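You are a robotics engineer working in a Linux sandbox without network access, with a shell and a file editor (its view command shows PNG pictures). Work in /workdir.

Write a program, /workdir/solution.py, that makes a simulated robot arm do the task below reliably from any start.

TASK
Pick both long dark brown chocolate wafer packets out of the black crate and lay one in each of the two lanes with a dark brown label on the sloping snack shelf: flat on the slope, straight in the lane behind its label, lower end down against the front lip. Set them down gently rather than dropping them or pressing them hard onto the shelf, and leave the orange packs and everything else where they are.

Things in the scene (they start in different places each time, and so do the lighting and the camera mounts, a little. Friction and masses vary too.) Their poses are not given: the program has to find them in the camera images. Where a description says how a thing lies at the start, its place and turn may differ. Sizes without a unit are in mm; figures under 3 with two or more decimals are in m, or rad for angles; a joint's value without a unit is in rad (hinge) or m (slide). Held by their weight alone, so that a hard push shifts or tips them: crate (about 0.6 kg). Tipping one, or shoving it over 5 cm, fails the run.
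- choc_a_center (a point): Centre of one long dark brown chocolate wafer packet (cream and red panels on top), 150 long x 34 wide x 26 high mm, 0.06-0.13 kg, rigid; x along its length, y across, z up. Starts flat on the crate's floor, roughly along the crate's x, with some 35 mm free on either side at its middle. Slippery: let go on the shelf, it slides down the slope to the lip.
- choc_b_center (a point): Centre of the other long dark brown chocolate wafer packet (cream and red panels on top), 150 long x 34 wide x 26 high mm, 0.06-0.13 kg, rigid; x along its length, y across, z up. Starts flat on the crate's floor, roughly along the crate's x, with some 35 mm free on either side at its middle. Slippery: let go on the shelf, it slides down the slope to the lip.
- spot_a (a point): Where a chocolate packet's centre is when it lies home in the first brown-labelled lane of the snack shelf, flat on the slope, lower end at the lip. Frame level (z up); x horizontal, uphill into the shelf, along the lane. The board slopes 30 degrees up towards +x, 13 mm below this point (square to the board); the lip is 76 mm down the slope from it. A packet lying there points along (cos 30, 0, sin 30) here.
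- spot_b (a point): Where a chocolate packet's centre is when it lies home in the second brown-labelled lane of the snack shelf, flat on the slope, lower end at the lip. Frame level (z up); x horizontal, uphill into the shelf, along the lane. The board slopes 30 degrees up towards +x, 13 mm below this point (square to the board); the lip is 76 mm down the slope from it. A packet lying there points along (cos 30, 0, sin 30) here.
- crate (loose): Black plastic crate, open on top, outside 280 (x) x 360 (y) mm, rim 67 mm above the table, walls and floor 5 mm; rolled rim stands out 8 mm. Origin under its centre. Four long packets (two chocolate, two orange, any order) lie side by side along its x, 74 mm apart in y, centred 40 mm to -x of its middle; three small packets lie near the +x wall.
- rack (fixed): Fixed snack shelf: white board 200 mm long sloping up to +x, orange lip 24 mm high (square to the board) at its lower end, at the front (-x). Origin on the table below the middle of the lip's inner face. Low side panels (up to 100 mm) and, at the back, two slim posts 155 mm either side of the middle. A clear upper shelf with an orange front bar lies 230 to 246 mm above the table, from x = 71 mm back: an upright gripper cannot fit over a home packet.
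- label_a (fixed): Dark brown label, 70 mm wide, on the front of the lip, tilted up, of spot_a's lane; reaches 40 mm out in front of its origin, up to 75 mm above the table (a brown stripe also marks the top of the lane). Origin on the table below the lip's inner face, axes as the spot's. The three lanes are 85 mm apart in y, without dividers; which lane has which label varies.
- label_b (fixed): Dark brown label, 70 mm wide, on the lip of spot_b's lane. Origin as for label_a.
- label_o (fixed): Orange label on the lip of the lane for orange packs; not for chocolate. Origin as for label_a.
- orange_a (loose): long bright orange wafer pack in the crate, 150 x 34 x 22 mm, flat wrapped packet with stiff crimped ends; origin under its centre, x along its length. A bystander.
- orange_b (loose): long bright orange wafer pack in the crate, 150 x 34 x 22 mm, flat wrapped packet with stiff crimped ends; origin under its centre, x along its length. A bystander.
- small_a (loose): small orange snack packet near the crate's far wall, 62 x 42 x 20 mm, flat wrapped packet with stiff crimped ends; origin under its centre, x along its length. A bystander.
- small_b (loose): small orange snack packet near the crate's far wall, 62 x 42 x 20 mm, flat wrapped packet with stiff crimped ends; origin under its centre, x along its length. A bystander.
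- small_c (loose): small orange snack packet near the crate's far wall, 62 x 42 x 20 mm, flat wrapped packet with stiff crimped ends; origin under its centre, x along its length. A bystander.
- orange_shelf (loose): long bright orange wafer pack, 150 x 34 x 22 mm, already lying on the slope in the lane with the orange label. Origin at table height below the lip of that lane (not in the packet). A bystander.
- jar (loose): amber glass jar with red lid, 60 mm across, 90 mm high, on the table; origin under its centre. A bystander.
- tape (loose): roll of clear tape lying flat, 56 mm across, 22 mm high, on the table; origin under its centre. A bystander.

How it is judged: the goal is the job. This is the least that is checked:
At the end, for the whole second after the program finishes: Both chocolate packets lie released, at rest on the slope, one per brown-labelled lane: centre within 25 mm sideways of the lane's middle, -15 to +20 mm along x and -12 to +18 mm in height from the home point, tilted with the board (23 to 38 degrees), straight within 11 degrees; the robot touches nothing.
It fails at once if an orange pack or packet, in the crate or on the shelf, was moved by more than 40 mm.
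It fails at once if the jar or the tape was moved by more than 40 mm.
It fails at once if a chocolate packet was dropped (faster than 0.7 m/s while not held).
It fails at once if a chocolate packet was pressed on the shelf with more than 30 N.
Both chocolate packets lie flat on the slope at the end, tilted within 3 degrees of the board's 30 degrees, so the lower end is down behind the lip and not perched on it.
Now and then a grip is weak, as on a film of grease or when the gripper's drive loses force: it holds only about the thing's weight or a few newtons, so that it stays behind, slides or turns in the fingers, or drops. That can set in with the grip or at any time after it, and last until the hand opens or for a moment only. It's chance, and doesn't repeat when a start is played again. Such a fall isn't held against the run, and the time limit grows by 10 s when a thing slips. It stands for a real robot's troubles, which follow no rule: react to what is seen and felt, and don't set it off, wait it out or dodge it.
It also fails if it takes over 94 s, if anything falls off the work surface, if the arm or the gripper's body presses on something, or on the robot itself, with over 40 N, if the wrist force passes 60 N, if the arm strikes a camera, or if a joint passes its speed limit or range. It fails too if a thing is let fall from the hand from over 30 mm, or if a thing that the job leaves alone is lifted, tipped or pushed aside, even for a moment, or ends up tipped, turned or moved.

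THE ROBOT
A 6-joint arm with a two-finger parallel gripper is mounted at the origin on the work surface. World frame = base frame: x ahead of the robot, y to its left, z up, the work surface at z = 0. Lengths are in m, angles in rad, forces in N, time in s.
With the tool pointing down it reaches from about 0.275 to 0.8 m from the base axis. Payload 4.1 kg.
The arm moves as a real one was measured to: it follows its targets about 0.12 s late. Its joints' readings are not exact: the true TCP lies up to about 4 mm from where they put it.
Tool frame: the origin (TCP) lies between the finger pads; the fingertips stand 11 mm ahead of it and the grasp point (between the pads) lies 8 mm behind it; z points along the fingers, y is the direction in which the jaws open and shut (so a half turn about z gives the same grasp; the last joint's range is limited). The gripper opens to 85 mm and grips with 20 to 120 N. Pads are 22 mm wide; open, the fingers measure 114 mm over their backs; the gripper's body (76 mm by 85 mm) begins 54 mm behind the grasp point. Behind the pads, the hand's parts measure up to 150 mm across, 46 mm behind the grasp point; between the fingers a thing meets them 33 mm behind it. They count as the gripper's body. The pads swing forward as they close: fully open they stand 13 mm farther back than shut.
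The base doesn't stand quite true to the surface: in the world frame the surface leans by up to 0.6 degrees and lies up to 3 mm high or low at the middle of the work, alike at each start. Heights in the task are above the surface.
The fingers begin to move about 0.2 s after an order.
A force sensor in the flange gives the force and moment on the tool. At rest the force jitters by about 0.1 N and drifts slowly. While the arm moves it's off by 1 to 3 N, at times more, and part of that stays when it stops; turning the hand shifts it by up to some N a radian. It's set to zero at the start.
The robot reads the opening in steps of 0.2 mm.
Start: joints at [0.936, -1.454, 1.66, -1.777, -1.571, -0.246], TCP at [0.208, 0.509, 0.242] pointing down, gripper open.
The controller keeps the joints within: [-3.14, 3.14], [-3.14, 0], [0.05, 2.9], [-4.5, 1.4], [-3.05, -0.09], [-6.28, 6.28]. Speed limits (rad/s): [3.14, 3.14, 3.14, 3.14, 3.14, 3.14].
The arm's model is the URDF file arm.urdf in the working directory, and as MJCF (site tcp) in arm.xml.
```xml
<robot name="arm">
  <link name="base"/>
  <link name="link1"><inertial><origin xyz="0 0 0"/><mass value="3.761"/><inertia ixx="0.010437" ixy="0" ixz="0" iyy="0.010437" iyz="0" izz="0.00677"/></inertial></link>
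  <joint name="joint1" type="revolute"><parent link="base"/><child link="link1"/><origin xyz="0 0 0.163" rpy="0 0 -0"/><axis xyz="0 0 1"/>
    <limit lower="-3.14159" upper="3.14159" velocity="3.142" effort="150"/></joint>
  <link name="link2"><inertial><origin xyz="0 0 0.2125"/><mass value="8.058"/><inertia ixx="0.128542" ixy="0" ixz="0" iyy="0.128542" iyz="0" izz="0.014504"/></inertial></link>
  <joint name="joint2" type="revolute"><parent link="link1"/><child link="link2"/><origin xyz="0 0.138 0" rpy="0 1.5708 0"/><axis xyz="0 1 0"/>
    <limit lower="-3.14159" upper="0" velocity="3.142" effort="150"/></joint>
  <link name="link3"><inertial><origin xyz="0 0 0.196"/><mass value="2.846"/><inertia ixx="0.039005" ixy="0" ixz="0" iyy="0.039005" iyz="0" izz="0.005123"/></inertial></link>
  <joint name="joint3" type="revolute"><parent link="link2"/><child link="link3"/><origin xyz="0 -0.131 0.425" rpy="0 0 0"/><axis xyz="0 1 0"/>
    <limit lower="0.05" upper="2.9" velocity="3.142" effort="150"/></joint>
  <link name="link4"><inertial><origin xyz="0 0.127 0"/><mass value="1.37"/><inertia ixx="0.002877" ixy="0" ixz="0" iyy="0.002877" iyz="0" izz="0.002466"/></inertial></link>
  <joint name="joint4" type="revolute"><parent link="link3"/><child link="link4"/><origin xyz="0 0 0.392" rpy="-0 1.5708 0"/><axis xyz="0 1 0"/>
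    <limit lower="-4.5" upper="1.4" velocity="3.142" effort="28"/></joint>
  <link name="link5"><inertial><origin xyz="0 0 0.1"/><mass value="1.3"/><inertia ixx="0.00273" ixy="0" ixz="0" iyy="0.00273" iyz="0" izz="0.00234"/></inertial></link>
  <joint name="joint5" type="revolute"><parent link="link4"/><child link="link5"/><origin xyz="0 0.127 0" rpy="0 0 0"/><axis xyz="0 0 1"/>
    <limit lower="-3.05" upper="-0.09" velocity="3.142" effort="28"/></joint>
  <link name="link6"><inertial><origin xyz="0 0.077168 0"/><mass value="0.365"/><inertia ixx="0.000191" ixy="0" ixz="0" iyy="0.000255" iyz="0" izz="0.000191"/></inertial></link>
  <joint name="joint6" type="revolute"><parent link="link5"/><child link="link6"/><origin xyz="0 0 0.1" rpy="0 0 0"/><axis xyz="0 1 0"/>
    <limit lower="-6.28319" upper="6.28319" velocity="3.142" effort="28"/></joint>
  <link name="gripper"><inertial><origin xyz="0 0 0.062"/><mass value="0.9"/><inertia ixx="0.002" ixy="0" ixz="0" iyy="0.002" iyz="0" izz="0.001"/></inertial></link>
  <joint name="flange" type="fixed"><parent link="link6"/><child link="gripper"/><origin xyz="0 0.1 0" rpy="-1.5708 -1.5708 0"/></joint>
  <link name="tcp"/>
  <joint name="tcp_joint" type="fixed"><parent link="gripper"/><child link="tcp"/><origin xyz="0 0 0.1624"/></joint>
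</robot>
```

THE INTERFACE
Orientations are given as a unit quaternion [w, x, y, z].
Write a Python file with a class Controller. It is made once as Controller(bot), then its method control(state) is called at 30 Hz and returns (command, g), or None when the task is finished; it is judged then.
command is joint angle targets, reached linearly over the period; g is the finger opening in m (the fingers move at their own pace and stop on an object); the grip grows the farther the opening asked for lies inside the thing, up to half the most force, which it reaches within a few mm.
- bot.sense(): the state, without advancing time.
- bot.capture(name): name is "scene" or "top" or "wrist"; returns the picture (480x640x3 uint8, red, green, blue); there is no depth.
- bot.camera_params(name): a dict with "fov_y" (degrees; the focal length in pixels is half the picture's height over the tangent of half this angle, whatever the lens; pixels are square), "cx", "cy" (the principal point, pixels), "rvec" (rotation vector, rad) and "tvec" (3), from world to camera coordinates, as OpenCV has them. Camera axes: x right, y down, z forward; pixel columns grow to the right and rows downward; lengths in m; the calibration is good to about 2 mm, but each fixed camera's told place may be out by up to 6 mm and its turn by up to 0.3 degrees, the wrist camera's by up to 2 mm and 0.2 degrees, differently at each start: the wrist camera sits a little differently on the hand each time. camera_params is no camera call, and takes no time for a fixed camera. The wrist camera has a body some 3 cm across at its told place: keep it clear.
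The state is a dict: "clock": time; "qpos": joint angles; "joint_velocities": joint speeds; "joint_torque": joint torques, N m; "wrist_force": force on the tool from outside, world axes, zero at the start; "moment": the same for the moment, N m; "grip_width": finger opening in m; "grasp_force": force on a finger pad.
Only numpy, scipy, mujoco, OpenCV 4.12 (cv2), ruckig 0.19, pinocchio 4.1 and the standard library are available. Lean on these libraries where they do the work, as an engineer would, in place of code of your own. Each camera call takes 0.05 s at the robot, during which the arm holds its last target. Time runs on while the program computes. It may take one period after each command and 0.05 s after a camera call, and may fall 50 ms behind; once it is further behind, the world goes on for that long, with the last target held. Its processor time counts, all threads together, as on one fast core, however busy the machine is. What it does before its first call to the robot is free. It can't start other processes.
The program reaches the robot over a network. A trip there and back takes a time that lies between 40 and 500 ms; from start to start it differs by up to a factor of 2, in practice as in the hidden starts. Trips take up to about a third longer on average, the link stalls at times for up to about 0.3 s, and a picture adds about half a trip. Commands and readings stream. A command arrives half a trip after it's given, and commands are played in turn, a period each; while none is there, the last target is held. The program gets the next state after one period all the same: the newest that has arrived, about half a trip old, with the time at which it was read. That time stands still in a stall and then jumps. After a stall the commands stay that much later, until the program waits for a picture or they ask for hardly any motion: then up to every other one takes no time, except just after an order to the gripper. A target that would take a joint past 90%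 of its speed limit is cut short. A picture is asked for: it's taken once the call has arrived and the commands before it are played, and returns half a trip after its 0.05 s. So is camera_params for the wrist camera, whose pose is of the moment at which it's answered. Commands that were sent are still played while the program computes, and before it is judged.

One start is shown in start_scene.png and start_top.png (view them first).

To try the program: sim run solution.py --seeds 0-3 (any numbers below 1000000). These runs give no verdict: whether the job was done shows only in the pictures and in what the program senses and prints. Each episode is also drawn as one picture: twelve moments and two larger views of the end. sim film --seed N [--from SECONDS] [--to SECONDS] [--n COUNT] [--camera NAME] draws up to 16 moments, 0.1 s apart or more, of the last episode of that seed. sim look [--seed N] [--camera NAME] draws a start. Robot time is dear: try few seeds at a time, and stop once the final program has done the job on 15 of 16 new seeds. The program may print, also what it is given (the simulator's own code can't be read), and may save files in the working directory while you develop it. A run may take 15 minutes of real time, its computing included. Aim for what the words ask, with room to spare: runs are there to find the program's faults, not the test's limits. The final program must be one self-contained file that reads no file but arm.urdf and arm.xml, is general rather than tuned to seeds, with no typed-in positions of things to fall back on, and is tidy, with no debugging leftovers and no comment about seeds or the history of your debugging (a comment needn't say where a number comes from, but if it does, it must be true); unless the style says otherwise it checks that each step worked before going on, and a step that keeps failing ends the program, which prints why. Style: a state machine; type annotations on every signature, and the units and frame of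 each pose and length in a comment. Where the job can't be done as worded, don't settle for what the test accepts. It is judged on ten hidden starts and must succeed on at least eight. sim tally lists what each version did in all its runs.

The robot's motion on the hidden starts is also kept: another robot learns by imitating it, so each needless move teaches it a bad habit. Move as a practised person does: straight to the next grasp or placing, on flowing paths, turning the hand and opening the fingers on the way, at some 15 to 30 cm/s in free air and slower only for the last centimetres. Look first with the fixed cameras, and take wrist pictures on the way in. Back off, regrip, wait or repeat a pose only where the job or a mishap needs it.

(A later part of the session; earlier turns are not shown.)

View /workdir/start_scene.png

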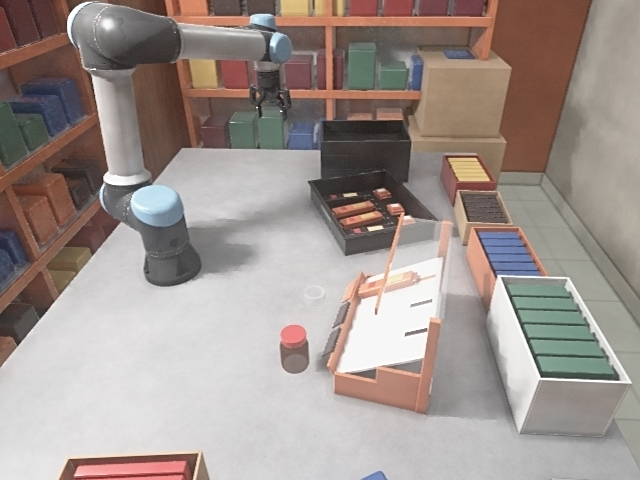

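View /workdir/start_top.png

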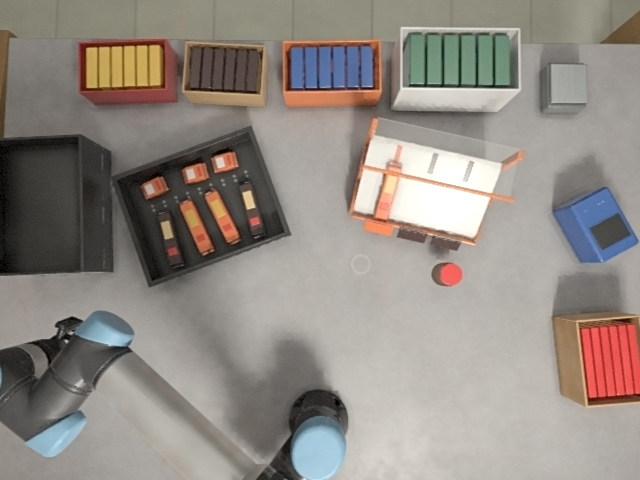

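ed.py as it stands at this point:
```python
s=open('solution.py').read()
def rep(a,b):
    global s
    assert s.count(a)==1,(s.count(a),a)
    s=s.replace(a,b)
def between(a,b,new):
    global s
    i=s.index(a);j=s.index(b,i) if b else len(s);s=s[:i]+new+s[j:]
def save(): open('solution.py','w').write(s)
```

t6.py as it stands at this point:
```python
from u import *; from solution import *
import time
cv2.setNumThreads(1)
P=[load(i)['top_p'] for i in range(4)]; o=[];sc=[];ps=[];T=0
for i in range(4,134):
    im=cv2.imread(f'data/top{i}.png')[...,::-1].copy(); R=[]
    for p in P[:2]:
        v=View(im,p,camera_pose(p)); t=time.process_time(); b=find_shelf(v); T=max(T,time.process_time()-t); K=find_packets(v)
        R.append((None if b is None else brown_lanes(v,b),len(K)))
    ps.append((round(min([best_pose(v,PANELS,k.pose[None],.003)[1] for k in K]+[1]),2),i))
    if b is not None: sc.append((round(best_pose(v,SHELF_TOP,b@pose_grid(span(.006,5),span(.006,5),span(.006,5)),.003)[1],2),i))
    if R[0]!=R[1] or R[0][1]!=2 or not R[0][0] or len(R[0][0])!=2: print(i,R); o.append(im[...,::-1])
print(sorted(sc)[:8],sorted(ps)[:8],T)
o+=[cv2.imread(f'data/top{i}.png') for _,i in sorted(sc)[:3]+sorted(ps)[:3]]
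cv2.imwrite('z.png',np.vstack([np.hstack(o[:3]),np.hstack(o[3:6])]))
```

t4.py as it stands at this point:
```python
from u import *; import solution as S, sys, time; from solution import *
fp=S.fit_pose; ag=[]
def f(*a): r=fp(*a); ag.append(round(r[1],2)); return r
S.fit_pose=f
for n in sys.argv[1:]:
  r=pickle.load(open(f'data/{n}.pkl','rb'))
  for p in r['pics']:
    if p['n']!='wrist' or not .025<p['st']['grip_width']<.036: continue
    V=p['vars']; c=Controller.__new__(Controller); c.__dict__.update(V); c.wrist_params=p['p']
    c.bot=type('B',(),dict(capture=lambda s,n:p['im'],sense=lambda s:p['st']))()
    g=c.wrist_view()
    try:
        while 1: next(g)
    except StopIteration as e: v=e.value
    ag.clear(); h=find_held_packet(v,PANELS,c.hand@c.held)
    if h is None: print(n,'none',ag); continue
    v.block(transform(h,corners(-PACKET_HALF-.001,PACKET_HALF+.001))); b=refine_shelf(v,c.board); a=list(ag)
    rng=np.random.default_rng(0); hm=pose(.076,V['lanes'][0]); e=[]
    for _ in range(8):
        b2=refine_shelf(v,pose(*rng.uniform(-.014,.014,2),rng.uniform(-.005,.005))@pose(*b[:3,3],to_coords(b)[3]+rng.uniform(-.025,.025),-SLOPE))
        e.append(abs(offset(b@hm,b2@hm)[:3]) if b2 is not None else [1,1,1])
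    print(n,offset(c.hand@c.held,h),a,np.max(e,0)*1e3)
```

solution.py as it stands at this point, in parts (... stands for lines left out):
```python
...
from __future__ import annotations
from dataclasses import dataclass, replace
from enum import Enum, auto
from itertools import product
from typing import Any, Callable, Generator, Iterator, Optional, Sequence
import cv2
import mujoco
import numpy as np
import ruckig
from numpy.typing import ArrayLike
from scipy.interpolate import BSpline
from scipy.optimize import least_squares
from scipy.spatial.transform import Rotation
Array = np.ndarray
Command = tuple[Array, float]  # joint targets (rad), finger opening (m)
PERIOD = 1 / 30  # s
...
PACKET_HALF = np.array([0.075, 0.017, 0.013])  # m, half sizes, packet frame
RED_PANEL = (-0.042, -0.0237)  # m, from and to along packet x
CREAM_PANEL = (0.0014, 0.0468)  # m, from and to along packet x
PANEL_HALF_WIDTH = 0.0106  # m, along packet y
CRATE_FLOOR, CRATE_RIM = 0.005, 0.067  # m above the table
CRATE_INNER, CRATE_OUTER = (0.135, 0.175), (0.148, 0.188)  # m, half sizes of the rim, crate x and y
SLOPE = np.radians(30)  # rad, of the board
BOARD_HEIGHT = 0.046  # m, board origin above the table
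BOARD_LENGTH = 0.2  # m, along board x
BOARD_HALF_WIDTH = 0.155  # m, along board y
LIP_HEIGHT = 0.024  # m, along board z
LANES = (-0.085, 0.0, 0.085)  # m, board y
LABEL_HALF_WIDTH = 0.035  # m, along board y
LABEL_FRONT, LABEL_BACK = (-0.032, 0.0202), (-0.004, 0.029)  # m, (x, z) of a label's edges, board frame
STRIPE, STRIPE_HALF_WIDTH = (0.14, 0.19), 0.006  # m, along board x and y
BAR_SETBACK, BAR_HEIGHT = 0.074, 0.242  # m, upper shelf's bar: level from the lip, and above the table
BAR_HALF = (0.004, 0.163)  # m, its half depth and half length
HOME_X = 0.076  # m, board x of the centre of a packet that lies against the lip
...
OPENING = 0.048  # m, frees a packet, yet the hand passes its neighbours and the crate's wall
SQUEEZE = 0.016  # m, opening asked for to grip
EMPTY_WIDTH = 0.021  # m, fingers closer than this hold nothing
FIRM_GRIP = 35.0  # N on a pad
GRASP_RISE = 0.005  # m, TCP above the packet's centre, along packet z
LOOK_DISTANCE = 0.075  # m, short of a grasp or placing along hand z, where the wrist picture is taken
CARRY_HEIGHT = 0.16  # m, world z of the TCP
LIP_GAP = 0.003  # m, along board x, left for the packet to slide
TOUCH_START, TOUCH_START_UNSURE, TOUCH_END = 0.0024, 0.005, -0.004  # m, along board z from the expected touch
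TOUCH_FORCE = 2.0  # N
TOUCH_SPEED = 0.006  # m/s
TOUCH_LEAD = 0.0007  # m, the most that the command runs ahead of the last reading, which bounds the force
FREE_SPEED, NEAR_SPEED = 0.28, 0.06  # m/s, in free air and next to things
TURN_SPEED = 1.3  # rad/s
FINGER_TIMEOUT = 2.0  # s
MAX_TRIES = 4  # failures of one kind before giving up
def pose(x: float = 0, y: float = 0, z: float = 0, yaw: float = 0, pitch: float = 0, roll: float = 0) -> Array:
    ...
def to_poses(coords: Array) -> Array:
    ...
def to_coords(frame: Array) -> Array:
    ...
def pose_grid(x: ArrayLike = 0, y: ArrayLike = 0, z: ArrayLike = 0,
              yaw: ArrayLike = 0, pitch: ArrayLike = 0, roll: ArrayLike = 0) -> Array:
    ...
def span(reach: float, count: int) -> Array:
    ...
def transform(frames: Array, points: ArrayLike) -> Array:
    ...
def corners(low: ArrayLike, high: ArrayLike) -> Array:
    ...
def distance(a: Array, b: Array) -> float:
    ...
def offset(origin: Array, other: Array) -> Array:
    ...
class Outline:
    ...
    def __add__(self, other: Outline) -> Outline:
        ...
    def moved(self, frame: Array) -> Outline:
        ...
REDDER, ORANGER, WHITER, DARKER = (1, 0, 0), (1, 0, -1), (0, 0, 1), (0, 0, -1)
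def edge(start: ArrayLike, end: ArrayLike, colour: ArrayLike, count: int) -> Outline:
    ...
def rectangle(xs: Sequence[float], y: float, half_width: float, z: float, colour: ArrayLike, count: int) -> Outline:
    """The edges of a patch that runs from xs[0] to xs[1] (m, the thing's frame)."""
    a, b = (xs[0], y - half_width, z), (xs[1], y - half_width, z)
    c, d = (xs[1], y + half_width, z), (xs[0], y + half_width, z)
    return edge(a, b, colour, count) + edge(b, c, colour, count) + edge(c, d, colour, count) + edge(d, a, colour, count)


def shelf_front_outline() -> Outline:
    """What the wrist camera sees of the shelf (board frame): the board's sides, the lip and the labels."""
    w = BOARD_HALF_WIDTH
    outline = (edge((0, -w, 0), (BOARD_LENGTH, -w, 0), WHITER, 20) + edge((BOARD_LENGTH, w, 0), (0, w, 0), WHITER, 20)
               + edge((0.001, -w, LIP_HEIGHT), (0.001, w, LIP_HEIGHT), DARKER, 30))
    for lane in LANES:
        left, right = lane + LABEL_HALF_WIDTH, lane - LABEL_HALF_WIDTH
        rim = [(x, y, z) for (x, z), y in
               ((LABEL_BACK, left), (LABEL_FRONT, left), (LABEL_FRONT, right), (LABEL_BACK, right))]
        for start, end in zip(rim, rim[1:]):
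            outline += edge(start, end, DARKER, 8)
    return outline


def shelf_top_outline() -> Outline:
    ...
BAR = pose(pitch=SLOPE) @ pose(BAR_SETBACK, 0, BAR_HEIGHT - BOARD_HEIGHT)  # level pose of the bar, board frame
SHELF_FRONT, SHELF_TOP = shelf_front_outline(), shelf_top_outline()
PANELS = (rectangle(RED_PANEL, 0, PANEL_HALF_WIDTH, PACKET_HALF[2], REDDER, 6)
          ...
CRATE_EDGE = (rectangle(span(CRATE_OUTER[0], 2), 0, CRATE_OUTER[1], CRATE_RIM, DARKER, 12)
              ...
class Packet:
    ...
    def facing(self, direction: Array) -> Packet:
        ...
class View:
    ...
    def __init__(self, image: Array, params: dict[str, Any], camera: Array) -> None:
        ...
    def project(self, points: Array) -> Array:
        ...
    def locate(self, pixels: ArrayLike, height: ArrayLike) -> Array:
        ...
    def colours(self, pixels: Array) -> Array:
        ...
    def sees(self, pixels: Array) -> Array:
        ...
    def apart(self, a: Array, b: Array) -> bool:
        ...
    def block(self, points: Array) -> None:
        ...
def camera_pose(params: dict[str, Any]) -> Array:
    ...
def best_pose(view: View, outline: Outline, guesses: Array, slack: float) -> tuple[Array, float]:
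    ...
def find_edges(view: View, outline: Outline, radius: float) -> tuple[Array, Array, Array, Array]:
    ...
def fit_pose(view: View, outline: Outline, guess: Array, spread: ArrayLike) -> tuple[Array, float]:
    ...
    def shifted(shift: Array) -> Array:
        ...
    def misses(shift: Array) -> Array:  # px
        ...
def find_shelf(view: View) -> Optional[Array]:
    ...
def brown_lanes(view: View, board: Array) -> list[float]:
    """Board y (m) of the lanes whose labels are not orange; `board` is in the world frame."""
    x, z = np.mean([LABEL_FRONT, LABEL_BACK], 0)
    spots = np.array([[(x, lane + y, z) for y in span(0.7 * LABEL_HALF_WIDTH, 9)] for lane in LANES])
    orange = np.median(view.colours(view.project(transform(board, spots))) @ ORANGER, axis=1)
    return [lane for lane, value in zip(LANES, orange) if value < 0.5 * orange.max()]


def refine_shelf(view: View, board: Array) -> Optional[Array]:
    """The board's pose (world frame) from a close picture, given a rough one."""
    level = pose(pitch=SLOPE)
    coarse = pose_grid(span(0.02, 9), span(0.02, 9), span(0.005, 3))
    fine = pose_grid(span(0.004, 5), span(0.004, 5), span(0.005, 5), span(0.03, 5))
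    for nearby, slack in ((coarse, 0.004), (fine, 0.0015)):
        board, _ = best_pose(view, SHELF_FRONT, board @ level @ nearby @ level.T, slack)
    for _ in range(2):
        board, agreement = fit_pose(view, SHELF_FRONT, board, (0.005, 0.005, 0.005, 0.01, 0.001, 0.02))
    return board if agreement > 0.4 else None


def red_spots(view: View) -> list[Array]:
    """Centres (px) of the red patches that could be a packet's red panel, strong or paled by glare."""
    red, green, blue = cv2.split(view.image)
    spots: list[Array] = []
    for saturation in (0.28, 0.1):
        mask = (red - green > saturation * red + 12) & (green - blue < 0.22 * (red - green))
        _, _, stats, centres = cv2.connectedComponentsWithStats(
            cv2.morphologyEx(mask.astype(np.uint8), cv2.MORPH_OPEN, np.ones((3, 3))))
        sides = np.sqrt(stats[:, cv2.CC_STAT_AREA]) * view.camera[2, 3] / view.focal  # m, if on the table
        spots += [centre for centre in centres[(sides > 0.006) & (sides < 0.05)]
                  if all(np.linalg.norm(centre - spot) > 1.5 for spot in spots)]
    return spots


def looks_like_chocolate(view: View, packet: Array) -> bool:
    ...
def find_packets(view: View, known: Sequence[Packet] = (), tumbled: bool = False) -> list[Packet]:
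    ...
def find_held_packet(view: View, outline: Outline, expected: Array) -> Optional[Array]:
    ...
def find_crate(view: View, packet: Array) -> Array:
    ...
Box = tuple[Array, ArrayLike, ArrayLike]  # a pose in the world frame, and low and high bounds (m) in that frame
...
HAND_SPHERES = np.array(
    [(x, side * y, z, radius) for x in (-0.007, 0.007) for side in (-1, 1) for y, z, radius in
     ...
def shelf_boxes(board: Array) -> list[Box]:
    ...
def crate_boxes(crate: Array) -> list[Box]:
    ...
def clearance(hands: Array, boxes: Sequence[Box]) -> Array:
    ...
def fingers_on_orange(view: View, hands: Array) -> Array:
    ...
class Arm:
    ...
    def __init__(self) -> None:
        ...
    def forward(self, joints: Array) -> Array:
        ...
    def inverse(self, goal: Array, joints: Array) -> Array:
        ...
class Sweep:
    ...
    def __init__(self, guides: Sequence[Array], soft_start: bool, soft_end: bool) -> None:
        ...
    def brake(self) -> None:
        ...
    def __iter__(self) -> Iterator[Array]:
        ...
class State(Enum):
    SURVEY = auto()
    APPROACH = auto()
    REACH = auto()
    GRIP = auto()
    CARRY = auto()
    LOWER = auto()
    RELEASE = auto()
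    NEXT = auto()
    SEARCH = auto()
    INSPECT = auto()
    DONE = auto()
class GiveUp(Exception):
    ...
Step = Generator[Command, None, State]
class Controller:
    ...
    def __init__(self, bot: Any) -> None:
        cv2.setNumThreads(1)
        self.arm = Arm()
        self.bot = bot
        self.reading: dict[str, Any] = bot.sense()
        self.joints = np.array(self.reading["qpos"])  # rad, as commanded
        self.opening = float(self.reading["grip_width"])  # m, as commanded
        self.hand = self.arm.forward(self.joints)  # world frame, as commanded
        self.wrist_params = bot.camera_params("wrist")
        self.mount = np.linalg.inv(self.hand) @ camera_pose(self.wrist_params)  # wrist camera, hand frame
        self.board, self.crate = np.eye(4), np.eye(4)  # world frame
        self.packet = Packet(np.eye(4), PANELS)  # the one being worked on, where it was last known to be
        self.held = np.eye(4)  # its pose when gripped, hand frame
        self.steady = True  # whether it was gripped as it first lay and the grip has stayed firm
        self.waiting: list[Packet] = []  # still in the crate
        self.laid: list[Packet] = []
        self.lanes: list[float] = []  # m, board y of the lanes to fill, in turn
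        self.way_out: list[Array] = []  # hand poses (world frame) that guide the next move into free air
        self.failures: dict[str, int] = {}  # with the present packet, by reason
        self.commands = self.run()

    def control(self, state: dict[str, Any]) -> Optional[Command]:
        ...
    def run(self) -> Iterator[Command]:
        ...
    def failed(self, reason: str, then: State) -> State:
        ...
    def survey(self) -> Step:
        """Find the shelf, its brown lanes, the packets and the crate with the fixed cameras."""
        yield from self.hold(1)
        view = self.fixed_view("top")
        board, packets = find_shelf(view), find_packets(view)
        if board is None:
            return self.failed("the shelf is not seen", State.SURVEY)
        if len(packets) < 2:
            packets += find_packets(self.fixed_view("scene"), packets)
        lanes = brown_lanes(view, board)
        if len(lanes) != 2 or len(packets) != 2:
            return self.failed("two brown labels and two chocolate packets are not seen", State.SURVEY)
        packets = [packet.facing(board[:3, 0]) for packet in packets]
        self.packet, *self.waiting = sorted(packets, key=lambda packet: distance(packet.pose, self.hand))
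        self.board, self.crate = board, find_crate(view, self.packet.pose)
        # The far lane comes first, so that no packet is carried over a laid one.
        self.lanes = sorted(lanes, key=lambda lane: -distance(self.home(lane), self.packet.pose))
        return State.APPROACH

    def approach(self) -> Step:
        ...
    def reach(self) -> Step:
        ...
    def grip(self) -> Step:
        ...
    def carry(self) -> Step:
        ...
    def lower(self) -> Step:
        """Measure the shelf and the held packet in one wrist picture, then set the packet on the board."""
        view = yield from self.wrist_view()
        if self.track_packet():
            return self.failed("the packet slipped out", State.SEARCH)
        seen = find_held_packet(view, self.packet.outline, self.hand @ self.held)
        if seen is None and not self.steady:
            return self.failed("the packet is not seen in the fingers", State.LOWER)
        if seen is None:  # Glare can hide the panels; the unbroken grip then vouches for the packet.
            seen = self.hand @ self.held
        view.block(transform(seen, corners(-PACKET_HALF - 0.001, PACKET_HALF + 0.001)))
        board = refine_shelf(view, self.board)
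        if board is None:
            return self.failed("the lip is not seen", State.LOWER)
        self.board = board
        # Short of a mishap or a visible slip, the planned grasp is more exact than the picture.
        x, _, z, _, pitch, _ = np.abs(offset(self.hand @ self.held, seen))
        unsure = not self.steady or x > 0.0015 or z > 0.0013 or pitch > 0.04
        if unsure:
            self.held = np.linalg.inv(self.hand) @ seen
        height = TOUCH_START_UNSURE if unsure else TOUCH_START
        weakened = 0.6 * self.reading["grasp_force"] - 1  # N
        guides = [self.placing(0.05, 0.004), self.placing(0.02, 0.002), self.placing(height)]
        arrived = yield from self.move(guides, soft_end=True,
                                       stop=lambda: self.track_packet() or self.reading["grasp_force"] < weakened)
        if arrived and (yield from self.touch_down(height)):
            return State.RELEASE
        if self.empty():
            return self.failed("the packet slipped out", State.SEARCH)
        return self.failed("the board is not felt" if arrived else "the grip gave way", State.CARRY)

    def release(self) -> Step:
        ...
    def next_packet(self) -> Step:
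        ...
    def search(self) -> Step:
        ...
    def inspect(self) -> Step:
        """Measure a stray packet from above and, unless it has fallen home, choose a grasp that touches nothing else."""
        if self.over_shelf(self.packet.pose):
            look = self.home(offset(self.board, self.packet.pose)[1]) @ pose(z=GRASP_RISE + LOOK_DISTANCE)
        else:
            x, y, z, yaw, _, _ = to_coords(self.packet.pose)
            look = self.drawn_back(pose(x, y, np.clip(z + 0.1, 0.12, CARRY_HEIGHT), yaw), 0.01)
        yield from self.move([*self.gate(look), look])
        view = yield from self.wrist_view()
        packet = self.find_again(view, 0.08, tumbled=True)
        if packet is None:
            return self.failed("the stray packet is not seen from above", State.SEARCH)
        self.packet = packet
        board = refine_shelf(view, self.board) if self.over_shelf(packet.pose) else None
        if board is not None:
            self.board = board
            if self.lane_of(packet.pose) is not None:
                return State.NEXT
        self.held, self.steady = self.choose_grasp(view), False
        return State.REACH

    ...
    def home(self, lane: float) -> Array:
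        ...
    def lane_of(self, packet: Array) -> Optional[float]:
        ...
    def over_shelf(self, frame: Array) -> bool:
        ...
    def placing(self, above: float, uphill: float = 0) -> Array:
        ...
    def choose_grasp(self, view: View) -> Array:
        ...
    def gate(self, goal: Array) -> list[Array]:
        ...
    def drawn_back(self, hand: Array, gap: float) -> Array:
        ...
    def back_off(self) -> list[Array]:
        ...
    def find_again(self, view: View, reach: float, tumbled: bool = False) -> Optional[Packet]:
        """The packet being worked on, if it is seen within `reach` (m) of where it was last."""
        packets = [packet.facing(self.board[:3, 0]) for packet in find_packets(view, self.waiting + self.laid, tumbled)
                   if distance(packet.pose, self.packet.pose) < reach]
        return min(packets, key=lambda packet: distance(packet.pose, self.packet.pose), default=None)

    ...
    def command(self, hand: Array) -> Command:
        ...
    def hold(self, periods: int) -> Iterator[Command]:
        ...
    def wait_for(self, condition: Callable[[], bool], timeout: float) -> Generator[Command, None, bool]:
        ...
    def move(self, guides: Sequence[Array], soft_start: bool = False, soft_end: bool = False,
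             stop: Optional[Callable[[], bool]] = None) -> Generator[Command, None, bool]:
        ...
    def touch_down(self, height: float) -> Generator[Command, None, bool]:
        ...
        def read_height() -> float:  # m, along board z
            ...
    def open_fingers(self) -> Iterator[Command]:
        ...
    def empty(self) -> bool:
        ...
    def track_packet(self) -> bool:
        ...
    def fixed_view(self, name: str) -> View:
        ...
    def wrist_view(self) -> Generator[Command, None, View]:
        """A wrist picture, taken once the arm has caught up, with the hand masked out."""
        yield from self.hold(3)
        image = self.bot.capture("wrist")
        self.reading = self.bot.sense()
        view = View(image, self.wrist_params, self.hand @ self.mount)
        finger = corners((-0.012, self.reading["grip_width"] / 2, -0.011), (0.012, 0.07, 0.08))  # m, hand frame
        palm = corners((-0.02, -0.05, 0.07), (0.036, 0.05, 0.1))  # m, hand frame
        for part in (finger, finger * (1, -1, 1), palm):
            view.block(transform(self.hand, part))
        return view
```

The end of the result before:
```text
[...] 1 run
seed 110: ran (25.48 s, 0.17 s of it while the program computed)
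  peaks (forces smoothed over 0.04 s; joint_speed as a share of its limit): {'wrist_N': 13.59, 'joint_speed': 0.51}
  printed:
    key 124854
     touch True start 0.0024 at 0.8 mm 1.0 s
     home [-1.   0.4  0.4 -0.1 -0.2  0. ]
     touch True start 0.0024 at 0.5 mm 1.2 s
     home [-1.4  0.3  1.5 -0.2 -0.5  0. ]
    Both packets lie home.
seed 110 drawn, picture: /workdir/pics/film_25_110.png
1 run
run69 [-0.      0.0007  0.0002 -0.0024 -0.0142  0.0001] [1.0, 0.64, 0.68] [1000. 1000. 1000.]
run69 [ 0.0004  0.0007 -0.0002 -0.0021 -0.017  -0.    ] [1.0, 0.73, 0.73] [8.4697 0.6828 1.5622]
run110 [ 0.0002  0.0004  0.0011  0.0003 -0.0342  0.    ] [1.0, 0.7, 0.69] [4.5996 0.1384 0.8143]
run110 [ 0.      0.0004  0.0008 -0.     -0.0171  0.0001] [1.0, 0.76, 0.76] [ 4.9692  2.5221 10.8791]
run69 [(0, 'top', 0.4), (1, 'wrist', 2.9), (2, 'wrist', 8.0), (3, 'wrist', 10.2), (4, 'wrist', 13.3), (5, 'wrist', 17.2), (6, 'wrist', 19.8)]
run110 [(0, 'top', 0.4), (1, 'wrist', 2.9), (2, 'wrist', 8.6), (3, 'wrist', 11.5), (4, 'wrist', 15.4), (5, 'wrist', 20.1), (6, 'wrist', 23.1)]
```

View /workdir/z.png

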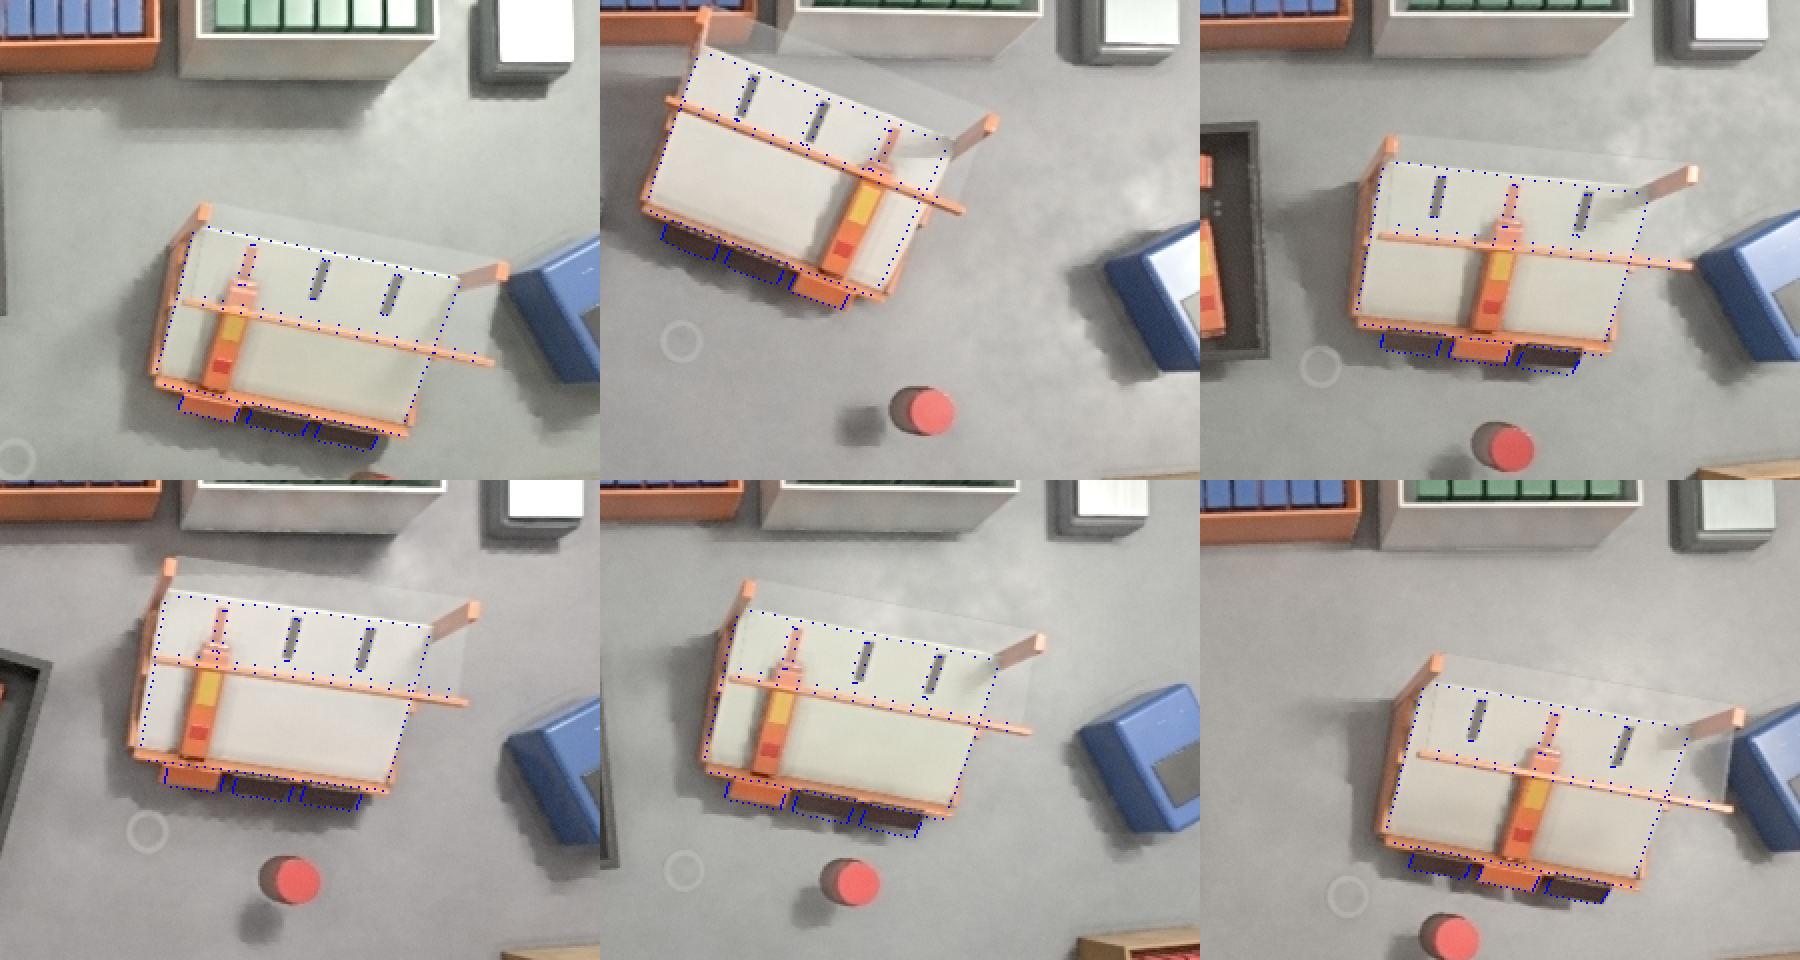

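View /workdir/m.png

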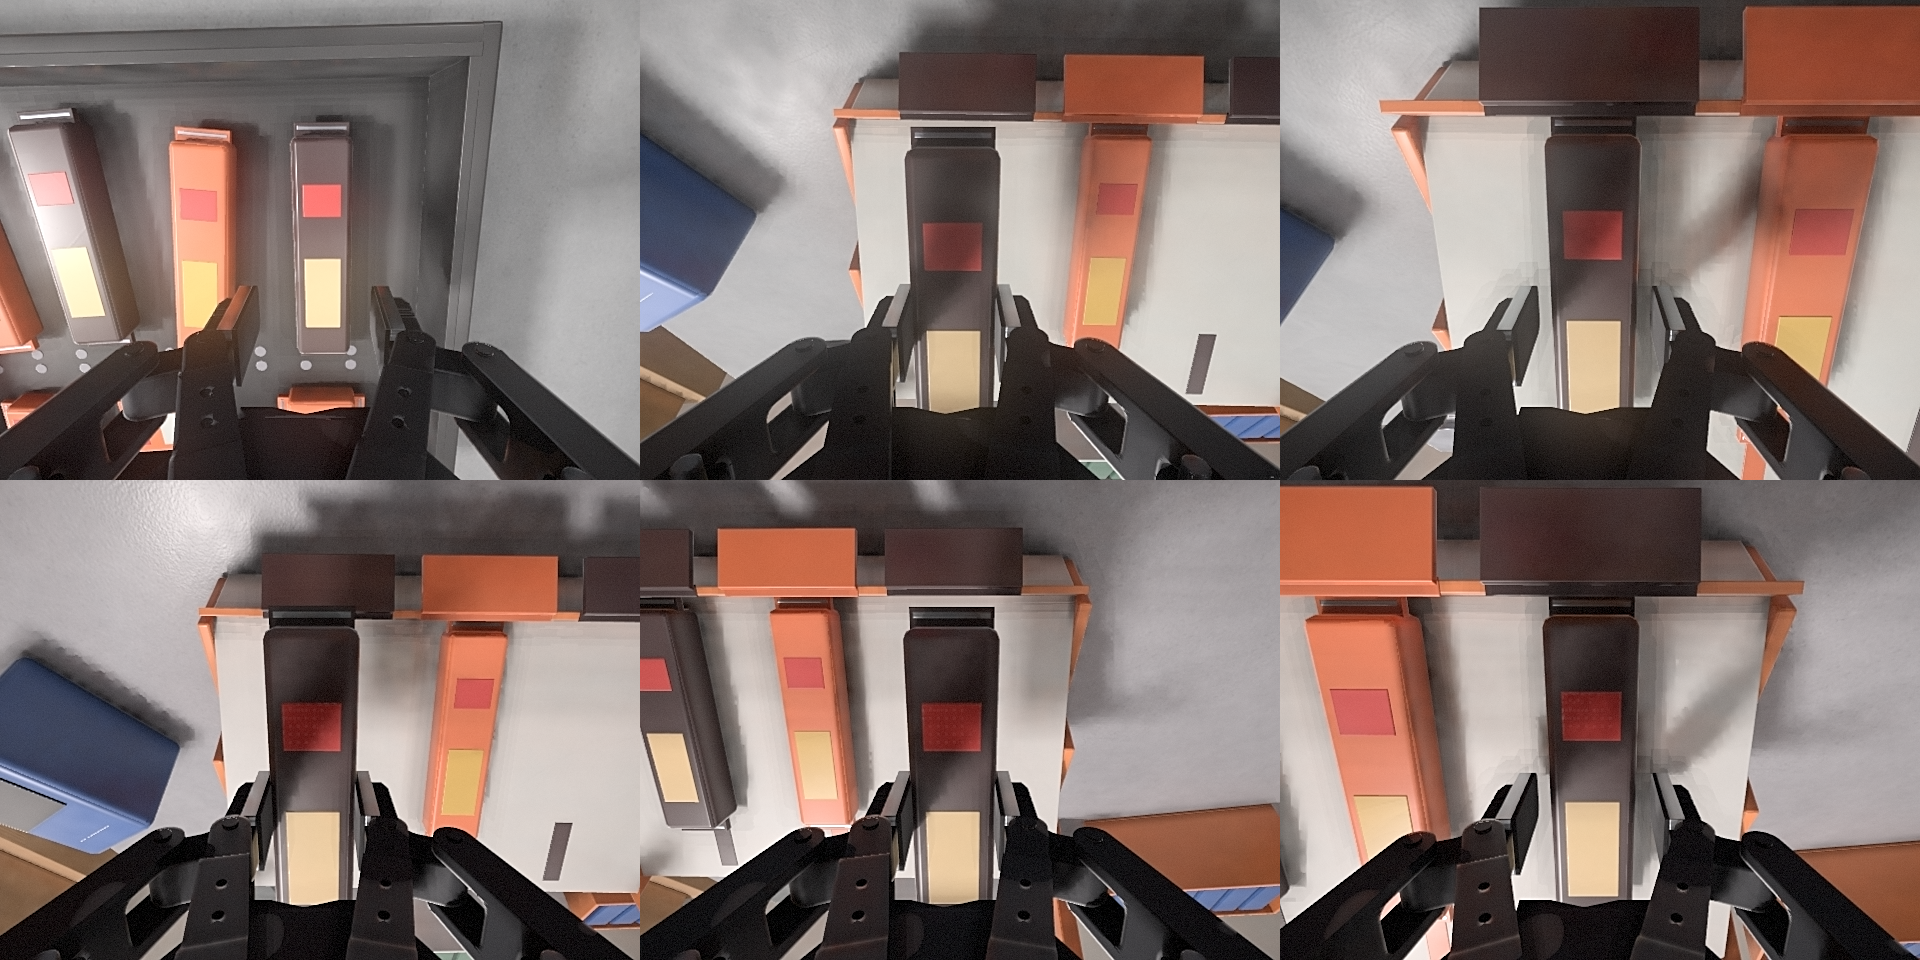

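```bash
cd /workdir; python - <<'E'
from ed import *
between("def shelf_front_outline","PANELS =",'''def shelf_outline(orange_lane: Optional[float] = None) -> Outline:
    """The board's sides, the lip, the labels and the stripes (board frame); the orange lane's board y (m) if known."""
    w = BOARD_HALF_WIDTH
    outline = (edge((0, -w, 0), (BOARD_LENGTH, -w, 0), WHITER, 20) + edge((BOARD_LENGTH, w, 0), (0, w, 0), WHITER, 20)
               + edge((0.001, -w, LIP_HEIGHT), (0.001, w, LIP_HEIGHT), DARKER, 30))
    for lane in LANES:
        left, right = lane + LABEL_HALF_WIDTH, lane - LABEL_HALF_WIDTH
        rim = [(x, y, z) for (x, z), y in
               ((LABEL_BACK, left), (LABEL_FRONT, left), (LABEL_FRONT, right), (LABEL_BACK, right))]
        for start, end in zip(rim, rim[1:]):
            outline += edge(start, end, ORANGER, 14) if lane == orange_lane else edge(start, end, DARKER, 8)
        if lane != orange_lane:
            outline += rectangle(STRIPE, lane, STRIPE_HALF_WIDTH, 0, DARKER, 3)
    return outline


def shelf_top_outline() -> Outline:
    """What the top camera sees of the shelf (board frame): also the board's top, the side panels and the bar."""
    w, (x, y) = BOARD_HALF_WIDTH, BAR_HALF
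    panels = edge((0, w, 0), (0.1, w, 0), ORANGER, 12) + edge((0.1, -w, 0), (0, -w, 0), ORANGER, 12)
    bar = edge((x, -y, 0), (x, y, 0), ORANGER, 25) + edge((-x, y, 0), (-x, -y, 0), ORANGER, 25)
    return shelf_outline() + edge((BOARD_LENGTH, -w, 0), (BOARD_LENGTH, w, 0), WHITER, 20) + panels + bar.moved(BAR)


BAR = pose(pitch=SLOPE) @ pose(BAR_SETBACK, 0, BAR_HEIGHT - BOARD_HEIGHT)  # level pose of the bar, board frame
SHELF_TOP = shelf_top_outline()
''')
between("def refine_shelf","def red_spots",'''def refine_shelf(view: View, outline: Outline, board: Array) -> Optional[Array]:
    """The board's pose (world frame) from a close picture, given a rough one."""
    level, spread = pose(pitch=SLOPE), (0.005, 0.005, 0.005, 0.01, 0.001, 0.02)
    coarse = level @ pose_grid(span(0.022, 12), span(0.022, 12)) @ level.T
    fine = level @ pose_grid(span(0.003, 5), span(0.003, 5), span(0.002, 3), span(0.03, 5)) @ level.T
    fits = []
    for height in span(0.005, 3):  # m
        guess, _ = best_pose(view, outline, pose(z=height) @ board @ coarse, 0.003)
        guess, _ = best_pose(view, outline, guess @ fine, 0.0012)
        fits.append(fit_pose(view, outline, guess, spread))
    board, agreement = fit_pose(view, outline, max(fits, key=lambda fit: fit[1])[0], spread)
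    return board if agreement > 0.5 else None


''')
import ed
ed.s=ed.s.replace("refine_shelf(view, self.board)","refine_shelf(view, self.shelf, self.board)")
rep("        self.packet = Packet(np.eye","        self.shelf = shelf_outline()\n        self.packet = Packet(np.eye")
rep("        # The far lane","        self.shelf = shelf_outline(*set(LANES) - set(lanes))\n        # The far lane")
rep("(0.036, 0.05, 0.1)","(0.038, 0.05, 0.1)")
rep("""        packets = [packet.facing(self.board[:3, 0]) for packet in find_packets(view, self.waiting + self.laid, tumbled)
                   if distance(packet.pose, self.packet.pose) < reach]
        return min(packets, key=lambda packet: distance(packet.pose, self.packet.pose), default=None)
""","""        for packet in find_packets(view, self.waiting + self.laid, tumbled):
            if distance(packet.pose, self.packet.pose) < reach:
                return packet.facing(self.board[:3, 0])
        return None
""")
save()
t=open('t4.py').read().replace("refine_shelf(v,","refine_shelf(v,O,").replace("  for p in r['pics']:","  p=r['pics'][0];v=View(p['im'],p['p'],camera_pose(p['p']));O=shelf_outline(*set(LANES)-set(brown_lanes(v,find_shelf(v))))\n  for p in r['pics']:").replace("range(8)","range(12)").replace("offset(c.hand@c.held,h),a","offset(c.hand@c.held,h)[[0,2,4]],a")
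open('t4.py','w').write(t)
E
export OMP_NUM_THREADS=1; python t4.py run69 run110 run0 run2 run5 run6 run7 run12 run13 run14 dropB3 & python t6.py; wait
```

```text
run69 [-0.      0.0002 -0.0142] [1.0, 0.73, 0.73, 0.73, 0.74] [0.0197 0.0239 0.0489]
run69 [ 0.0004 -0.0002 -0.017 ] [1.0, 0.5, 0.75, 0.75, 0.75] [0.0098 0.0071 0.011 ]
run110 [ 0.0002  0.0011 -0.0342] [1.0, 0.69, 0.63, 0.73, 0.72] [0.0081 0.0184 0.0262]
run110 [ 0.      0.0008 -0.0171] [1.0, 0.77, 0.77, 0.78, 0.78] [0.0142 0.0153 0.0237]
run0 [ 0.0009 -0.0005 -0.0187] [0.85, 0.72, 0.7, 0.85, 0.84] [0.0048 0.0181 0.0161]
run0 [-0.0015 -0.0043 -0.0106] [1.0, 0.81, 0.81, 0.81, 0.81] [0.0253 0.016  0.1125]
run0 [ 0.0007  0.0002 -0.0151] [1.0, 0.95, 0.95, 0.95, 0.95] [0.0649 0.0302 0.2227]
run2 [ 0.0006 -0.0002 -0.0152] [0.85, 0.96, 0.96, 0.96, 0.96] [0.0191 0.0189 0.0464]
run2 [ 0.0004 -0.     -0.0099] [1.0, 0.9, 0.9, 0.91, 0.89] [0.0054 0.0151 0.0121]
run5 [ 0.0002 -0.0004 -0.0044] [1.0, 0.75, 0.84, 0.84, 0.82] [0.0105 0.0382 0.0223]
run5 [ 0.0009 -0.0005 -0.0225] [1.0, 0.9, 0.91, 0.91, 0.91] [0.0289 0.0181 0.1646]
run6 [ 0.0001  0.0002 -0.0164] [1.0, 0.85, 0.96, 0.96, 0.96] [0.0101 0.0179 0.0427]
run6 [-0.0002 -0.0002  0.0033] [1.0, 0.85, 0.85, 0.44, 0.87] [0.0097 0.0247 0.0118]
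run7 [ 0.0001  0.0003 -0.0198] [1.0, 0.66, 0.78, 0.79, 0.78] [0.0087 0.0138 0.0285]
run7 [ 0.0003  0.0005 -0.0172] [1.0, 0.73, 0.74, 0.73, 0.73] [0.0213 0.7881 0.5855]
run12 [-0.0002  0.0002  0.0011] [1.0, 0.71, 0.85, 0.85, 0.85] [0.0038 0.013  0.0135]
run12 [-0.0013 -0.0055  0.0088] [1.0, 0.79, 0.78, 0.56, 0.78] [0.0252 0.0302 0.1787]
run13 [ 0.0007 -0.0003 -0.0066] [1.0, 0.88, 0.89, 0.89, 0.89] [0.0054 0.0163 0.0101]
run13 [ 0.0005 -0.0002  0.0008] [1.0, 0.84, 0.77, 0.76, 0.83] [0.0936 0.0532 0.9314]
run14 [ 0.0005  0.0003 -0.0199] [1.0, 0.57, 0.77, 0.78, 0.78] [0.0152 0.0076 0.0166]
run14 [ 0.0004 -0.0001 -0.008 ] [1.0, 0.81, 0.81, 0.81, 0.81] [0.0058 0.0093 0.0329]
dropB3 [ 0.0007 -0.0013  0.0146] [0.67, 1.0, 0.54, 0.39, 0.86, 0.86, 0.86] [0.0167 0.0351 0.0291]
dropB3 [-0.0001 -0.0012  0.0006] [0.82, 0.62, 0.68, 0.68, 0.68] [0.1128 1.0573 1.0762]
[(0.39, 69), (0.4, 84), (0.42, 110), (0.43, 28), (0.43, 53), (0.43, 82), (0.45, 36), (0.45, 102)] [(0.73, 13), (0.81, 71), (0.85, 32), (0.87, 132), (0.89, 114), (0.91, 30), (0.92, 96), (0.92, 130)] 0.10226063800000063
```

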